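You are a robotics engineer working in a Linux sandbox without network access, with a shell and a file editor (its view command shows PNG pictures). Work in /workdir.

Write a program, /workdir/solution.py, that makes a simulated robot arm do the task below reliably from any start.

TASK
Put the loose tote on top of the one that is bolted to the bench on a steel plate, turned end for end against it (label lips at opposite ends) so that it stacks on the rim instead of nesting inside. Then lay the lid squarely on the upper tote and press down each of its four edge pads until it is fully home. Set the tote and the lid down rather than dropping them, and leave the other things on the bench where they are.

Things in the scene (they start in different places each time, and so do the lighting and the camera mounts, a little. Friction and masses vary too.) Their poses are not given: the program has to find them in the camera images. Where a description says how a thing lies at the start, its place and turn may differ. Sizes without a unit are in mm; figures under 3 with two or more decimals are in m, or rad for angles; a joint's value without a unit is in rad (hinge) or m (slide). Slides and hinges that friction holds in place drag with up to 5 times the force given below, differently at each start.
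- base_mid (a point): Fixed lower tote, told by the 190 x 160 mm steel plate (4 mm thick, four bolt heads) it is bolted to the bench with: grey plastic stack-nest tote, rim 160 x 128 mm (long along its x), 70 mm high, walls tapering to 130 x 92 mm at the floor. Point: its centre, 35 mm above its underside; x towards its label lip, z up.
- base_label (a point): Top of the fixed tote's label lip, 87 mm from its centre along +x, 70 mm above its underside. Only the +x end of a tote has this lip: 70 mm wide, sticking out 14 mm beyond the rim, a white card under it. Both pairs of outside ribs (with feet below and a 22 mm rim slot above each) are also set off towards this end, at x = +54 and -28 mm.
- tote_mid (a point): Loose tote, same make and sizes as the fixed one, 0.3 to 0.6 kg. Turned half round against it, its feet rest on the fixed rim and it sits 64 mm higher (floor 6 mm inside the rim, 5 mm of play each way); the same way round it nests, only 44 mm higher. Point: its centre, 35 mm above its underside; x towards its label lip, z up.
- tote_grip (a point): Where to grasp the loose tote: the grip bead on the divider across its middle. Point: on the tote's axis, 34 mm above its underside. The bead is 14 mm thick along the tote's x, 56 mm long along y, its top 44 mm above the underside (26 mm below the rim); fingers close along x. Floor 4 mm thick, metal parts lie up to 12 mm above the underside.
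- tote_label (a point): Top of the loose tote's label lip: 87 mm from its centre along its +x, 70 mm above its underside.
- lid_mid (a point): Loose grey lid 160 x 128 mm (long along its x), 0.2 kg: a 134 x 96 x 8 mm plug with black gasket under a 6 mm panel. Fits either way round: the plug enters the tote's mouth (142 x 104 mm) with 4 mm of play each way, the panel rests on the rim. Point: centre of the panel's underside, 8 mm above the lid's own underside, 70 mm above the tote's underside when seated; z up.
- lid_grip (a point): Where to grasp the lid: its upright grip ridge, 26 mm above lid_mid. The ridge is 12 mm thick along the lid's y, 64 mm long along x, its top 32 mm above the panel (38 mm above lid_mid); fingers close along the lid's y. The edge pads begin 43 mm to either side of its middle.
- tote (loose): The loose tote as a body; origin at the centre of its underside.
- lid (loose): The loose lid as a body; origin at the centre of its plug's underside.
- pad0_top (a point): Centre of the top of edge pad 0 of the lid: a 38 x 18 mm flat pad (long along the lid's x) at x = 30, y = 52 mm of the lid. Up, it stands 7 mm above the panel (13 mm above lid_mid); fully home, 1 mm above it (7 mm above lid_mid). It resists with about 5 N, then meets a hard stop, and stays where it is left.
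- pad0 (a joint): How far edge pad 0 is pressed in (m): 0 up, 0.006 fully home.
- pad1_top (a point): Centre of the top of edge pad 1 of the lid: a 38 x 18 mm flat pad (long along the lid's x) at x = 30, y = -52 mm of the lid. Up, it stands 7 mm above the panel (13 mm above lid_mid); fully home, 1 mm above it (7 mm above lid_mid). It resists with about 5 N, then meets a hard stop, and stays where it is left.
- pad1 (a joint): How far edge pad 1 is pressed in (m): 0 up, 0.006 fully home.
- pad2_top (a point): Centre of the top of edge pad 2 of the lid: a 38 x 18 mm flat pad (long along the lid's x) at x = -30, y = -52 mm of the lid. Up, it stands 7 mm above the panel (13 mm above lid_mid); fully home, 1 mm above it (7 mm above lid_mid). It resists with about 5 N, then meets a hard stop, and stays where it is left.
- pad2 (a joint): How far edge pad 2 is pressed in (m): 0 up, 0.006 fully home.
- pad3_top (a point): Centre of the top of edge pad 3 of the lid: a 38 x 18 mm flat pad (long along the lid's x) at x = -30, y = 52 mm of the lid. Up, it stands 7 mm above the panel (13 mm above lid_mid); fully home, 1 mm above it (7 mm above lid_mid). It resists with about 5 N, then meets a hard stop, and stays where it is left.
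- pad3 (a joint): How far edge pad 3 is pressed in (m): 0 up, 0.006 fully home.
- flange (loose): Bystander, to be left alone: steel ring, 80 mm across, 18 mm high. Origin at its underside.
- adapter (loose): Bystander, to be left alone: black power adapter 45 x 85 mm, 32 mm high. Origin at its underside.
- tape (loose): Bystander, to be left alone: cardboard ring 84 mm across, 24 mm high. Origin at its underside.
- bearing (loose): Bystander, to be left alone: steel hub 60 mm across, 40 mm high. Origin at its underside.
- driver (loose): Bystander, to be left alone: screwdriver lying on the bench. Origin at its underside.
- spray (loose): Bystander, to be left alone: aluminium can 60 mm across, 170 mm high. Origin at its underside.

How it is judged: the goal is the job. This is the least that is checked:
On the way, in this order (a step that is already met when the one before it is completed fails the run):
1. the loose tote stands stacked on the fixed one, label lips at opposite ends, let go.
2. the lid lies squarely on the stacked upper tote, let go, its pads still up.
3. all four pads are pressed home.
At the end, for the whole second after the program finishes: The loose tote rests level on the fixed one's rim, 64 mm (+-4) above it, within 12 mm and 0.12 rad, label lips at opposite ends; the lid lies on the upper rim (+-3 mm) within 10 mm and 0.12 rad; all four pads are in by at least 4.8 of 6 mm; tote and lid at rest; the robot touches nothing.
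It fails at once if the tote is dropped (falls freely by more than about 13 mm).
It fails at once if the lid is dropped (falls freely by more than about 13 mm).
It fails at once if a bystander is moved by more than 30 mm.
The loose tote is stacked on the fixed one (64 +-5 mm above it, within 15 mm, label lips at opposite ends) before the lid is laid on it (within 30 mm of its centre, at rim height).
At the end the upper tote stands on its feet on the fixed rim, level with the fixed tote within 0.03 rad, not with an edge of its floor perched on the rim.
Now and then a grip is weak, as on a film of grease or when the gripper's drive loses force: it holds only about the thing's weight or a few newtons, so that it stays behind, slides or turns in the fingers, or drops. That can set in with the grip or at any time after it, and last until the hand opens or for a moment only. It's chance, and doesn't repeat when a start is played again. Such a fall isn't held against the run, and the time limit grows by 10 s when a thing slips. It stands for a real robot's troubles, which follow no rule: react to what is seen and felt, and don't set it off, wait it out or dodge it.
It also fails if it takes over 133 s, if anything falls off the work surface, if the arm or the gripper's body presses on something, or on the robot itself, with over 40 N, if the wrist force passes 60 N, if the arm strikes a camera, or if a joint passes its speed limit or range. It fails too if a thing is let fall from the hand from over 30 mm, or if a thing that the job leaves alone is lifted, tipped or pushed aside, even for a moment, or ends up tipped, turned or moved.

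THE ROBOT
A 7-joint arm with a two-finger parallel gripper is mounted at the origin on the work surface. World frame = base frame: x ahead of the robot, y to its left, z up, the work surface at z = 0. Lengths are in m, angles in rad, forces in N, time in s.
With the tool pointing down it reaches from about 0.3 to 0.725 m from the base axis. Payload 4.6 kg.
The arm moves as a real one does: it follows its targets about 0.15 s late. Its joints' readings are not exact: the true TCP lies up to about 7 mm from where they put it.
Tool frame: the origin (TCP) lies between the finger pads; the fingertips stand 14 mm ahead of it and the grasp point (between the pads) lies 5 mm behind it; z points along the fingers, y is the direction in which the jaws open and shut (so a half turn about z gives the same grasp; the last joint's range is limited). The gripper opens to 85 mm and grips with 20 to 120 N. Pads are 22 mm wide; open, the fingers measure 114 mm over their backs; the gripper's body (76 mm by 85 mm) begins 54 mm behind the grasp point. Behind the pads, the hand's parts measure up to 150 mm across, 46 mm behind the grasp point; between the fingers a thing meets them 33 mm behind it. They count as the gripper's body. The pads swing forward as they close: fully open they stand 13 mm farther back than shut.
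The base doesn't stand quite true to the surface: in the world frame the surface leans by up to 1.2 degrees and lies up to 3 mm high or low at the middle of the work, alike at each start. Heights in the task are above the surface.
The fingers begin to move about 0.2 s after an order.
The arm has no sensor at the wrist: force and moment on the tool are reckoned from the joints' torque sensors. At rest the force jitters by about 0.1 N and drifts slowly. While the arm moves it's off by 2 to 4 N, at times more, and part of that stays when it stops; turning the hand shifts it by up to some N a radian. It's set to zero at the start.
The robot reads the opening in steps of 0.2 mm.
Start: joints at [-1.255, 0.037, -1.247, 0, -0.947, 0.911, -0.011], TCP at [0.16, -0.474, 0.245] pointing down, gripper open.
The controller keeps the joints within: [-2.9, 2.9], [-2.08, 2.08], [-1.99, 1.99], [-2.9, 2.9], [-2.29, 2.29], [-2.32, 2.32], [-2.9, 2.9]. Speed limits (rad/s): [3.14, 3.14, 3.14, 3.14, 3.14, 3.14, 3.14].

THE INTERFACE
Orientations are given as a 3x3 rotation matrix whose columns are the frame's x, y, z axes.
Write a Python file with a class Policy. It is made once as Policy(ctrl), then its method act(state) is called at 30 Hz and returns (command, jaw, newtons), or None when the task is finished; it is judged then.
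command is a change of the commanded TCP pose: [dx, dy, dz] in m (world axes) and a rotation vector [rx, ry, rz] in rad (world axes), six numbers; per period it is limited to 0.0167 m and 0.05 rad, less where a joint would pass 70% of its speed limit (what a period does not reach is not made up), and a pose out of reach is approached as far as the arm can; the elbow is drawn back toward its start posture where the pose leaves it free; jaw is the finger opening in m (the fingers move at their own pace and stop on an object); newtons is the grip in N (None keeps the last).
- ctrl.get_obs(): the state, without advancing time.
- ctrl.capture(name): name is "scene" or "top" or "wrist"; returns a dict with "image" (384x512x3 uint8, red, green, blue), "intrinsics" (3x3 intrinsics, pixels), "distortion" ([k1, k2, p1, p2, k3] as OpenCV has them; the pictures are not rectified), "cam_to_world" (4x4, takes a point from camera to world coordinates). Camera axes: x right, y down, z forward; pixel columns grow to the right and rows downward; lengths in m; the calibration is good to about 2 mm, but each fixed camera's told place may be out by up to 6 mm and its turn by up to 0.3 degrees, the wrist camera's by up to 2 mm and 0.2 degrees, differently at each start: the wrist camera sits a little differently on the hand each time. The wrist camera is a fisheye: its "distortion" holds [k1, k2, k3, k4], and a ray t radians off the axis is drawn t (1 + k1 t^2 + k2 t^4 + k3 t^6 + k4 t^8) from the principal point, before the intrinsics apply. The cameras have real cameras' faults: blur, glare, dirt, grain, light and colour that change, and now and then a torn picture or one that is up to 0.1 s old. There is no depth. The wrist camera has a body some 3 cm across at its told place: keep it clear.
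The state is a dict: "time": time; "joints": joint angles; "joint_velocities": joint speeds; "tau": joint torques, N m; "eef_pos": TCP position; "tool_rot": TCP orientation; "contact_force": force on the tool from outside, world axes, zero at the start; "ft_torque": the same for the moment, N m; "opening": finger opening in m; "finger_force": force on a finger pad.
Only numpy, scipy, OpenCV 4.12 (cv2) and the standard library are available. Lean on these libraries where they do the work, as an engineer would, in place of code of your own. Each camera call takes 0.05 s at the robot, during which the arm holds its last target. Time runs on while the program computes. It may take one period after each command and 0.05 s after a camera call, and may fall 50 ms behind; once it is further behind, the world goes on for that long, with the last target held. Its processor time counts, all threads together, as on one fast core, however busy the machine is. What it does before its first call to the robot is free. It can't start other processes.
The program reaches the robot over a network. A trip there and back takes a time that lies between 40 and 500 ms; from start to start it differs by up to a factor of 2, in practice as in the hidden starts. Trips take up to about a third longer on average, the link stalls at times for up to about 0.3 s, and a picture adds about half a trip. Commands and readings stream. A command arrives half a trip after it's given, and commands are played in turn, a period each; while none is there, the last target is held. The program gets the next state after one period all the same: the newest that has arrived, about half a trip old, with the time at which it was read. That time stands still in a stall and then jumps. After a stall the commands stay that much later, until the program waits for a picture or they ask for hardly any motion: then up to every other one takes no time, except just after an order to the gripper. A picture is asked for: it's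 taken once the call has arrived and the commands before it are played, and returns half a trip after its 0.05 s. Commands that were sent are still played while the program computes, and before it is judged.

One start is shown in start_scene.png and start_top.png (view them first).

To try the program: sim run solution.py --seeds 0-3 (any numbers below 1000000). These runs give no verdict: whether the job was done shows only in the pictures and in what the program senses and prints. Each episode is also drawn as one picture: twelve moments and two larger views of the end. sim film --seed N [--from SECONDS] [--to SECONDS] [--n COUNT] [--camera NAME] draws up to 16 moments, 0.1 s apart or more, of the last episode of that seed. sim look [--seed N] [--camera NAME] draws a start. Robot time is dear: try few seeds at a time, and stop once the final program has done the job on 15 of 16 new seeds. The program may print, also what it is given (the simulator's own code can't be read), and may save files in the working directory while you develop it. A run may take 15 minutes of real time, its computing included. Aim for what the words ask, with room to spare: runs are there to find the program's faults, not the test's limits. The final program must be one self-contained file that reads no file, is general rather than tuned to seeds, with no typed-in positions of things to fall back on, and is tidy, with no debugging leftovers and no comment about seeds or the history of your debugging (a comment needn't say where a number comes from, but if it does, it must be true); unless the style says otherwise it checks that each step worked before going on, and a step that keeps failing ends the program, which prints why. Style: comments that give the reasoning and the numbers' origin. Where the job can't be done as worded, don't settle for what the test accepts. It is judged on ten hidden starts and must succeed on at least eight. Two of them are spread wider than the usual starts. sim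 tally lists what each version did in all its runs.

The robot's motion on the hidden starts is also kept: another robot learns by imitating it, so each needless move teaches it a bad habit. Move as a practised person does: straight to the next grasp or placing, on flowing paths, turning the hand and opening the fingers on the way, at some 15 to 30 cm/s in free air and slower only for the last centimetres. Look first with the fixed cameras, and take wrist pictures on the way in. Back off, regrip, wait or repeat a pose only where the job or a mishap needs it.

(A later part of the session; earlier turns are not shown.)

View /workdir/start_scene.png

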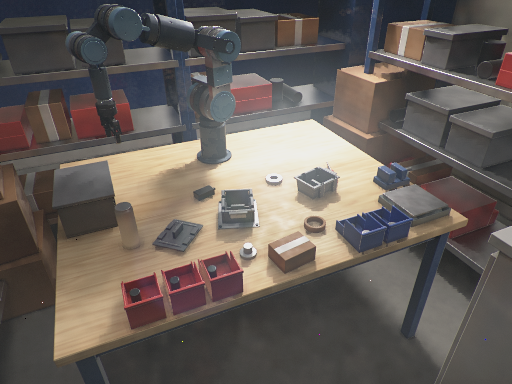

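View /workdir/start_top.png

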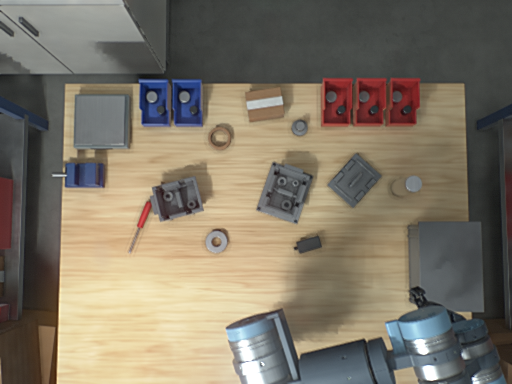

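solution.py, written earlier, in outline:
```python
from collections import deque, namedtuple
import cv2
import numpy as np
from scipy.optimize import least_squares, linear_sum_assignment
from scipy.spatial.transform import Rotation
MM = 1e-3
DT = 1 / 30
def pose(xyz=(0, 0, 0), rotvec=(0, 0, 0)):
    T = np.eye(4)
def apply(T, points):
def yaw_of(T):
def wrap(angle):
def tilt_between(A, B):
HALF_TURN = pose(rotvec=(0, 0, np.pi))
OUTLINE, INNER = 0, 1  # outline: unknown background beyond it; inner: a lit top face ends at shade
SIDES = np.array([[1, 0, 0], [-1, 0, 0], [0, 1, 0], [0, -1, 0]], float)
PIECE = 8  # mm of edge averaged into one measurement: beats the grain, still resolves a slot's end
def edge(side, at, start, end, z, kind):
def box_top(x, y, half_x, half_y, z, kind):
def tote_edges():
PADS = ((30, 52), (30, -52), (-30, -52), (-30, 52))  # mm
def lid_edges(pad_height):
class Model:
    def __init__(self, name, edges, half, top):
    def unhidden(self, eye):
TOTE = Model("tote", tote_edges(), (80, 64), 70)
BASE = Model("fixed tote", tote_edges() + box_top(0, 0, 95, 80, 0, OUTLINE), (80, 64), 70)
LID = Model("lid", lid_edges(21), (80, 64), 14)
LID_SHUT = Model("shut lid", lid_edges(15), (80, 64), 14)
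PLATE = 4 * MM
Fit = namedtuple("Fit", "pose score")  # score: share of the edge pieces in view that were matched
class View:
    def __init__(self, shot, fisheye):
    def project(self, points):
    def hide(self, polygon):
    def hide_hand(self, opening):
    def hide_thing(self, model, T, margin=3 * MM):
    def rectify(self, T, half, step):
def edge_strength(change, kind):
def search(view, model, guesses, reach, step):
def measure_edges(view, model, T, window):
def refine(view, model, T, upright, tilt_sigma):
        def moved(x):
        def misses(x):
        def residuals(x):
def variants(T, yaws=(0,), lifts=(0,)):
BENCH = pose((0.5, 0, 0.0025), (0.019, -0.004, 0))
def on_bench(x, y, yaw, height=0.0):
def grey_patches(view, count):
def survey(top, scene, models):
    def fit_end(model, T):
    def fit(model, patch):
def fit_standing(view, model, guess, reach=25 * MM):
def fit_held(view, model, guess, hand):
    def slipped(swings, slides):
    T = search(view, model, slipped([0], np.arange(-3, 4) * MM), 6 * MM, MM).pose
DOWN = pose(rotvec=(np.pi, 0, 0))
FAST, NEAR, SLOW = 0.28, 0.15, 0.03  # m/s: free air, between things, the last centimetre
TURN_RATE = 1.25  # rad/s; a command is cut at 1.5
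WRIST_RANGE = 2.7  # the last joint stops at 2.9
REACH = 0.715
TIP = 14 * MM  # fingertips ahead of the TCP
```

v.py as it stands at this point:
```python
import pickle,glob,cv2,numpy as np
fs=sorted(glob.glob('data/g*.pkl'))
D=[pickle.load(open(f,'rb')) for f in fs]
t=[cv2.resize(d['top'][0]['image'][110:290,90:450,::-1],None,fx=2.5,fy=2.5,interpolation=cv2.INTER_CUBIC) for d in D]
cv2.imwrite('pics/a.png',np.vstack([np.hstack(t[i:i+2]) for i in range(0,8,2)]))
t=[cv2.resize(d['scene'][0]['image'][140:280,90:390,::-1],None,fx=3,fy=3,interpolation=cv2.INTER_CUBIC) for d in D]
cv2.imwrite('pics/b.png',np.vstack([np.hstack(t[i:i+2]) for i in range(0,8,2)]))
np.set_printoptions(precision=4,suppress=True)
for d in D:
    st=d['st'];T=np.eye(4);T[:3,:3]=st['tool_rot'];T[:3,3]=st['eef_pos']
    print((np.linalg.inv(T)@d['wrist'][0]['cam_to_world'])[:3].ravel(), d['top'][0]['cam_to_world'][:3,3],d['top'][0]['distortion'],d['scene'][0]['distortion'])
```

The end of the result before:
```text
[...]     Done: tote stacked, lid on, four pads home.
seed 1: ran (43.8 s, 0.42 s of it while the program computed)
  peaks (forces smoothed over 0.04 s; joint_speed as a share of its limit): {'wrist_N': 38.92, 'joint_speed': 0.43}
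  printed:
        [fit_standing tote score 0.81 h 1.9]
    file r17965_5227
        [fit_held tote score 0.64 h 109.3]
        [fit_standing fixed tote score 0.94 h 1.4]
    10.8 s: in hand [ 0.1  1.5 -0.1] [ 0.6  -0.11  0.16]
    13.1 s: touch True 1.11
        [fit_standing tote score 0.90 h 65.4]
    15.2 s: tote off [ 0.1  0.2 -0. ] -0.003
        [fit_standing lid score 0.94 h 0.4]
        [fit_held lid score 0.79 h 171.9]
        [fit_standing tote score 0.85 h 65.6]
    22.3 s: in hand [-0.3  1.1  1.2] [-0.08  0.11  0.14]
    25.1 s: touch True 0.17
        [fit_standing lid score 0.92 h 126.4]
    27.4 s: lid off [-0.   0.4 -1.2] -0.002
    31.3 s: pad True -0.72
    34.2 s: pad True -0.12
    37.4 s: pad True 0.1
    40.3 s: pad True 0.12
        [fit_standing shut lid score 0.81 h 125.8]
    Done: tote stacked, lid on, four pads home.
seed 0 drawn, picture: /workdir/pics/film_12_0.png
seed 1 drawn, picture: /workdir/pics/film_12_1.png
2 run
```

View /workdir/pics/film_12_0.png

```bash
cd /workdir; cat > show.py <<'E'
import sys,pickle,glob
from solution import *
np.set_printoptions(precision=3,suppress=True,linewidth=170)
M={m.name:m for m in (TOTE,BASE,LID,LID_SHUT)}
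def draw(im,view,model,T,s,col=(0,0,255)):
    a=view.project(apply(T,model.points-model.tangent*.0015));b=view.project(apply(T,model.points+model.tangent*.0015))
    seen=measure_edges(view,model,T,2)[0]
    for p,q in zip(a[seen],b[seen]):
        cv2.line(im,tuple(np.round(((p+.5)*s-.5)*8).astype(int)),tuple(np.round(((q+.5)*s-.5)*8).astype(int)),col,1,cv2.LINE_AA,3)
def load(f): return pickle.load(open(glob.glob('data/*%s*.pkl'%f)[0],'rb'))
def mkview(R,fit):
    v=View(R['caps'][fit[1]][1],True);v.free=np.unpackbits(fit[5]).reshape(384,512);return v
def sheet(f,out,s=1.25):
    R=load(f);t=[]
    for i,c in enumerate(R['caps']):
        if c[0]!='wrist' and i<2: continue
        im=cv2.resize((255*(c[1]['image'][...,::-1]/255)**0.8).astype(np.uint8),None,fx=s,fy=s,interpolation=cv2.INTER_CUBIC)
        for k,fit in enumerate([x for x in R['fits'] if x[1]==i]):
            draw(im,mkview(R,fit),M[fit[2]],fit[4][0],s,[(0,0,255),(0,255,0),(255,0,0),(0,255,255)][k%4])
        cv2.putText(im,'%.1f'%c[2]['time'],(5,20),0,0.6,(255,0,255),2);t.append(im)
    t=t[:12]
    while len(t)%3:t.append(t[0]*0)
    cv2.imwrite(out,np.vstack([np.hstack(t[i:i+3]) for i in range(0,len(t),3)]))
def plot(f,out,t0=0,t1=200):
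    L=load(f)['log'];L=[l for l in L if t0<=l[0]['time']<=t1]
    t=np.array([l[0]['time'] for l in L]);P=np.array([l[0]['eef_pos'] for l in L])
    sp=np.r_[0,np.linalg.norm(np.diff(P,axis=0),axis=1)/np.maximum(np.diff(t),1e-2)]
    rows=[('z',[P[:,2]*1e3,[l[1][2]*1e3 for l in L]]),('speed',[sp]),('F',list(np.array([l[0]['contact_force'] for l in L]).T[::-1])),('open,ff',[[l[0]['opening']*1e3 for l in L],[l[0]['finger_force'] for l in L]]),('q7',[[l[0]['joints'][6] for l in L]])]
    im=np.full((240*len(rows)+20,1800,3),255,np.uint8)
    X=(t-t[0])/(t[-1]-t[0])*1720+70
    for s in np.arange(np.ceil(t[0]),t[-1],1):
        x=int((s-t[0])/(t[-1]-t[0])*1720+70);cv2.line(im,(x,0),(x,1200),(225,225,225));cv2.putText(im,'%d'%s,(x-8,1215),0,.4,(0,0,0))
    for r,(n,ys) in enumerate(rows):
        lo,hi=np.min(ys),np.max(ys)+1e-9
        for y,c in zip(ys,[(200,0,0),(0,150,0),(0,0,220)]):
            cv2.polylines(im,[np.c_[X,r*240+230-(np.array(y)-lo)/(hi-lo)*220].astype(np.int32)],False,c)
        for u in np.linspace(0,1,5):cv2.putText(im,'%.2f'%(lo+u*(hi-lo)),(2,int(r*240+232-u*220)),0,.4,(0,0,0))
        cv2.putText(im,n,(80,r*240+20),0,.6,(0,0,0))
    cv2.imwrite(out,im)
if __name__=='__main__':
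    sheet(sys.argv[1],'pics/a.png');plot(sys.argv[1],'pics/b.png',*map(float,sys.argv[2:]))
E
python3 show.py 5226; python3 - <<'E'
from show import *
R=load('5227')
for st,q,j in R['log']:
    if 28.9<st['time']<34.6: print('%.2f %.2f %.2f %.1f %.1f'%(st['time'],q[2]*1e3,st['eef_pos'][2]*1e3,st['contact_force'][2],st['finger_force']),end=' | ')
print()
for f in ('5226','5227'):
  R=load(f)
  for n,c,o,i in R['caps'][2:]:
    T=pose(o['eef_pos']);T[:3,:3]=o['tool_rot']
    print(o['time'],R['log'][i-1][0]['time'],(o['eef_pos']-R['log'][i-1][1][:3])*1e3,(np.linalg.inv(T)@c['cam_to_world'])[:3,3]*1e3,np.abs(o['joint_velocities']).max())
E
```

View /workdir/pics/a.png

View /workdir/pics/b.png

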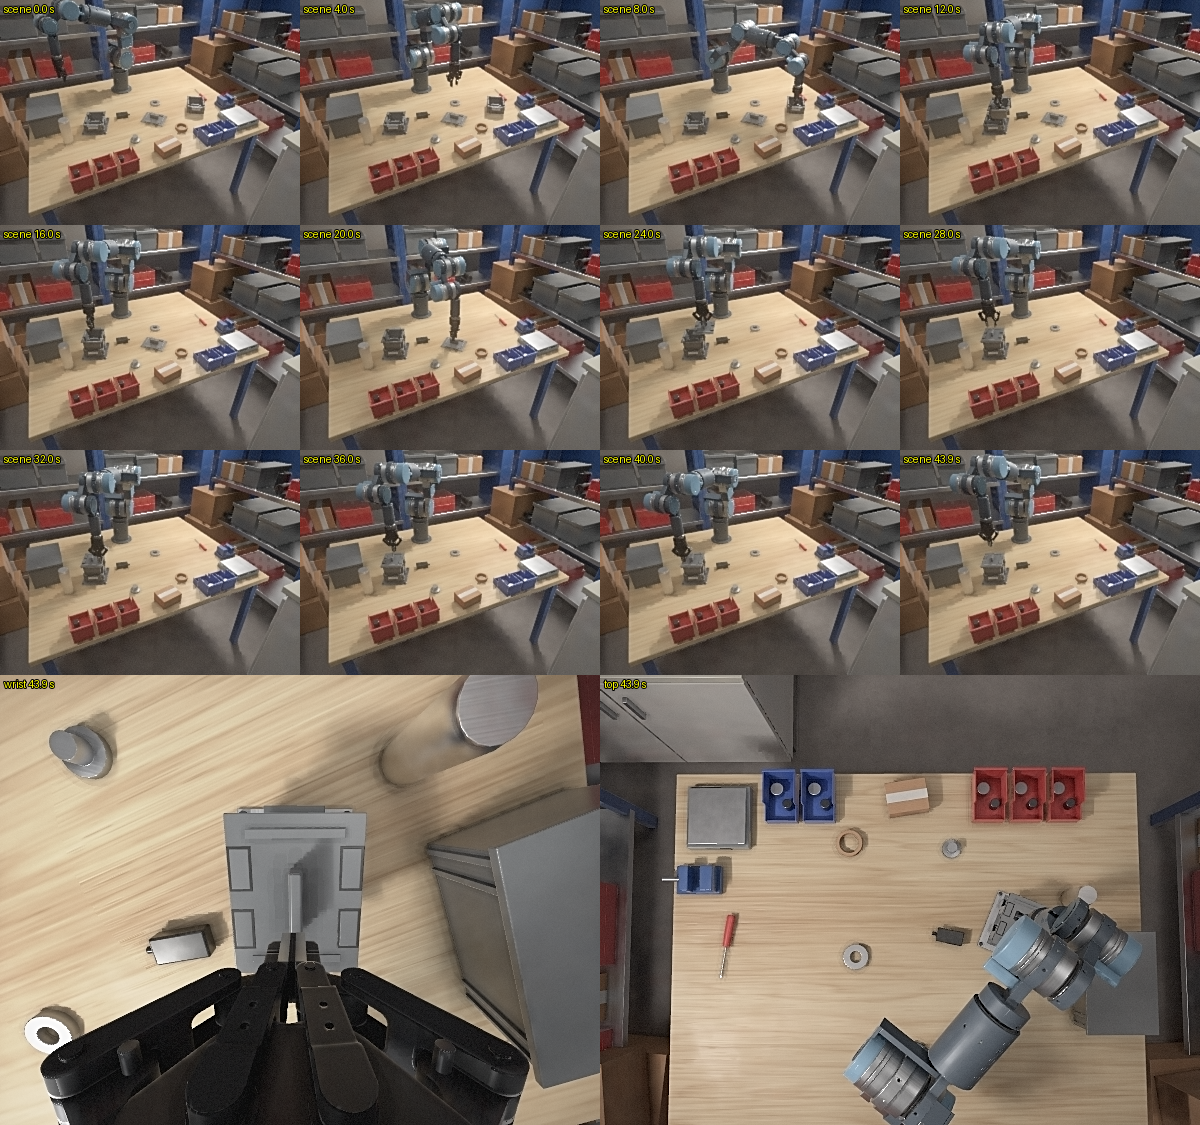

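```text
28.93 166.85 178.04 -1.6 0.0 | 28.96 166.73 176.45 -1.0 0.0 | 29.05 166.61 173.71 0.6 0.0 | 29.08 166.49 172.96 1.4 0.0 | 29.09 166.37 172.78 0.4 0.0 | 29.10 166.25 172.61 -0.1 0.0 | 29.13 166.14 171.90 0.1 0.0 | 29.17 166.14 171.39 12.0 6.0 | 29.25 166.14 170.36 12.1 6.0 | 29.28 166.14 169.93 12.7 6.0 | 29.29 166.14 169.83 12.7 6.0 | 29.32 166.12 169.58 12.6 6.0 | 29.35 166.04 169.31 12.6 6.0 | 29.38 165.95 169.10 13.0 6.0 | 29.43 165.87 168.86 12.5 6.0 | 29.47 165.79 168.73 12.7 6.0 | 29.52 165.70 168.53 13.3 6.0 | 29.55 165.62 168.39 13.4 6.0 | 29.58 165.54 168.26 13.1 6.0 | 29.60 165.46 168.20 13.3 6.0 | 29.62 165.38 168.11 13.0 6.0 | 29.66 165.29 167.99 13.1 6.0 | 29.69 165.21 167.87 13.0 6.0 | 29.70 165.13 167.84 12.9 6.0 | 29.73 165.05 167.79 13.0 6.0 | 29.76 164.96 167.71 12.6 5.9 | 29.79 164.88 167.67 12.8 5.9 | 29.86 164.80 167.58 12.8 5.9 | 29.89 164.71 167.53 12.6 5.9 | 29.92 164.63 167.49 12.7 5.9 | 29.95 164.55 167.42 12.4 6.0 | 29.98 164.46 167.35 12.5 6.0 | 30.04 164.38 167.22 13.0 6.0 | 30.07 164.32 167.15 13.3 6.0 | 30.11 164.24 167.07 13.3 6.0 | 30.12 164.15 167.03 13.2 6.0 | 30.16 164.07 166.96 13.0 6.0 | 30.19 163.99 166.90 12.8 6.0 | 30.23 163.90 166.83 12.5 6.0 | 30.26 163.82 166.74 12.6 6.0 | 30.29 163.74 166.65 12.6 6.0 | 30.34 163.65 166.50 12.5 6.0 | 30.38 163.57 166.41 12.9 6.0 | 30.41 163.49 166.33 12.6 6.0 | 30.44 163.40 166.24 12.4 6.0 | 30.48 163.32 166.16 12.5 6.0 | 30.51 163.24 166.07 12.4 6.0 | 30.52 163.15 166.03 12.5 6.0 | 30.53 163.07 166.01 12.5 6.0 | 30.57 162.98 165.94 12.4 6.0 | 30.60 162.90 165.86 12.3 6.0 | 30.68 162.81 165.69 12.2 6.0 | 30.71 162.73 165.60 12.4 6.0 | 30.75 162.73 165.56 14.8 7.2 | 30.78 162.70 165.54 15.4 7.5 | 30.82 162.66 165.53 16.5 8.1 | 30.83 162.61 165.53 17.3 8.3 | 30.87 162.56 165.51 18.0 8.7 | 30.90 162.51 165.50 18.7 9.2 | 30.95 162.50 165.48 20.3 10.0 | 30.98 162.47 165.46 21.4 10.4 | 31.02 162.41 165.45 22.1 10.8 | 31.04 162.36 165.45 22.5 11.1 | 31.07 162.31 165.43 23.3 11.6 | 31.11 162.26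 165.41 24.3 12.1 | 31.14 162.24 165.40 25.7 12.8 | 31.18 162.20 165.39 26.5 13.1 | 31.21 162.16 165.38 27.1 13.4 | 31.24 162.12 165.38 27.6 13.7 | 31.24 162.08 165.38 27.6 13.7 | 31.27 162.41 165.37 28.1 13.8 | 31.30 163.74 165.36 28.6 14.1 | 31.33 166.41 165.36 28.7 14.4 | 31.42 170.08 165.34 30.1 14.8 | 31.44 174.07 165.34 30.4 15.0 | 31.47 177.72 165.33 30.9 15.2 | 31.50 180.35 165.33 31.3 15.4 | 31.53 181.62 165.32 31.7 15.7 | 31.57 181.87 165.32 32.1 15.9 | 31.61 181.76 165.31 32.9 16.1 | 31.64 181.63 165.30 33.1 16.3 | 31.67 181.51 165.30 33.3 16.5 | 31.70 181.38 165.29 33.7 16.7 | 31.73 181.25 165.29 33.7 16.6 | 31.75 181.13 165.30 33.5 16.6 | 31.77 181.00 165.29 33.4 16.6 | 31.80 180.89 165.35 26.4 13.2 | 31.83 180.80 165.62 3.1 1.2 | 31.86 180.74 166.05 0.2 0.0 | 31.88 180.12 166.59 -0.8 0.0 | 31.91 178.35 168.36 -2.1 0.0 | 31.94 175.86 170.71 -1.3 0.0 | 31.97 173.65 172.69 0.3 0.0 | 32.00 172.44 175.27 -0.6 0.0 | 32.03 171.82 177.71 0.0 0.0 | 32.14 171.20 181.31 0.1 0.0 | 32.17 170.58 181.52 0.7 0.0 | 32.20 169.96 181.67 -0.8 0.0 | 32.23 169.34 181.72 0.9 0.0 | 32.27 168.71 181.74 1.0 0.0 | 32.29 168.09 181.72 0.3 0.0 | 32.33 167.47 181.70 -0.9 0.0 | 32.36 166.85 181.65 0.7 0.0 | 32.39 166.23 181.49 -0.5 0.0 | 32.42 165.61 181.01 2.2 0.0 | 32.46 165.14 180.02 2.3 0.0 | 32.51 164.99 177.71 0.8 0.0 | 32.54 164.87 176.04 0.5 0.0 | 32.58 164.75 174.55 -0.3 0.0 | 32.60 164.63 173.59 0.5 0.0 | 32.63 164.51 172.57 0.8 0.0 | 32.67 164.40 171.75 1.0 0.0 | 32.69 164.28 171.22 1.7 0.0 | 32.73 164.20 170.65 13.8 6.0 | 32.76 164.12 170.41 14.2 6.0 | 32.81 164.04 169.88 12.6 6.0 | 32.84 163.96 169.35 12.9 6.0 | 32.88 163.87 168.81 13.5 6.0 | 32.88 163.79 168.81 13.5 6.0 | 32.91 163.71 168.27 13.2 6.0 | 32.94 163.70 167.77 13.7 6.0 | 32.98 163.70 167.35 14.0 6.0 | 33.04 163.68 166.77 13.4 6.0 | 33.08 163.60 166.56 13.4 6.0 | 33.08 163.52 166.51 13.5 6.0 | 33.08 163.44 166.51 13.5 6.0 | 33.12 163.36 166.36 12.7 6.0 | 33.15 163.27 166.22 12.9 6.0 | 33.18 163.19 166.10 13.7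 6.0 | 33.27 163.11 165.82 13.3 6.0 | 33.29 163.03 165.77 13.5 6.0 | 33.32 162.95 165.71 13.3 6.0 | 33.35 162.87 165.62 13.2 6.0 | 33.38 162.78 165.54 13.4 5.9 | 33.40 162.70 165.50 13.3 5.9 | 33.43 162.62 165.46 13.1 5.9 | 33.47 162.54 165.43 13.1 5.9 | 33.51 162.46 165.38 13.0 5.9 | 33.54 162.37 165.35 13.2 5.9 | 33.58 162.29 165.29 13.1 5.9 | 33.64 162.21 165.15 13.1 5.9 | 33.67 162.13 165.09 12.7 5.9 | 33.70 162.04 165.03 12.7 5.9 | 33.72 161.96 164.99 12.8 5.9 | 33.75 161.88 164.93 12.7 5.9 | 33.78 161.79 164.85 12.7 6.0 | 33.83 161.77 164.73 14.2 6.8 | 33.86 161.76 164.72 15.9 7.7 | 33.89 161.72 164.71 16.9 8.1 | 33.94 161.72 164.69 18.8 9.1 | 33.98 161.71 164.67 20.1 9.8 | 34.01 161.68 164.64 21.3 10.4 | 34.02 161.62 164.65 21.5 10.6 | 34.05 161.59 164.63 22.9 11.2 | 34.08 161.56 164.61 24.1 11.8 | 34.12 161.54 164.60 25.5 12.4 | 34.15 161.51 164.58 26.6 13.1 | 34.18 161.63 164.57 28.0 13.7 | 34.21 162.16 164.56 29.1 14.2 | 34.23 163.44 164.55 29.9 14.7 | 34.27 165.70 164.53 30.9 15.2 | 34.30 168.93 164.52 31.8 15.5 | 34.37 172.92 164.51 32.8 16.0 | 34.40 177.32 164.51 33.0 16.2 | 34.44 181.84 164.51 33.9 16.4 | 34.48 186.35 164.49 34.2 16.7 | 34.51 190.87 164.49 34.8 17.0 | 34.54 195.26 164.48 35.3 17.2 | 34.58 199.23 164.48 35.9 17.4 | 
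5.9917 5.4333 [ 0.124 -0.142  0.433] [  67.795    4.354 -130.451] 0.002043752198991608
11.8 11.1833 [0.114 0.234 0.261] [  67.368    4.387 -130.244] 0.0025049520558091233
16.2 15.675 [-0.074 -0.059 -0.092] [  67.888    4.277 -129.765] 0.0023013065192159657
19.0083 18.45 [ 0.04  -0.243  0.378] [  68.062    4.29  -130.423] 0.0023480646612503786
24.0583 23.525 [0.196 0.539 0.555] [  67.628    3.685 -130.518] 0.013055306023429027
28.8167 28.075 [-0.119 -0.038  0.031] [  67.928    4.327 -129.661] 0.001205664875832848
42.45 41.925 [-0.047 -0.225 -0.048] [  68.008    4.394 -129.961] 0.0016906300299947743
4.3583 3.7667 [ 0.065 -0.215  0.341] [  67.982    4.369 -130.398] 0.0019344013253973001
10.7667 10.125 [ 0.025 -0.364  0.274] [  67.689    4.255 -130.277] 0.001984330764806004
15.225 14.6417 [-0.153 -0.179 -0.127] [  68.085    4.316 -129.652] 0.001542153151650549
17.8167 17.1167 [0.028 0.054 0.289] [  68.005    4.185 -130.283] 0.001521733494567106
22.2667 21.7333 [ 0.108 -0.538  0.385] [  67.783    4.476 -130.356] 0.0056479548878725664
27.425 26.675 [-0.02  -0.399 -0.027] [  67.681    4.214 -129.74 ] 0.001475816346204899
42.3333 41.6417 [-0.137 -0.362 -0.   ] [  67.996    4.363 -129.884] 0.0007034430274046781
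```

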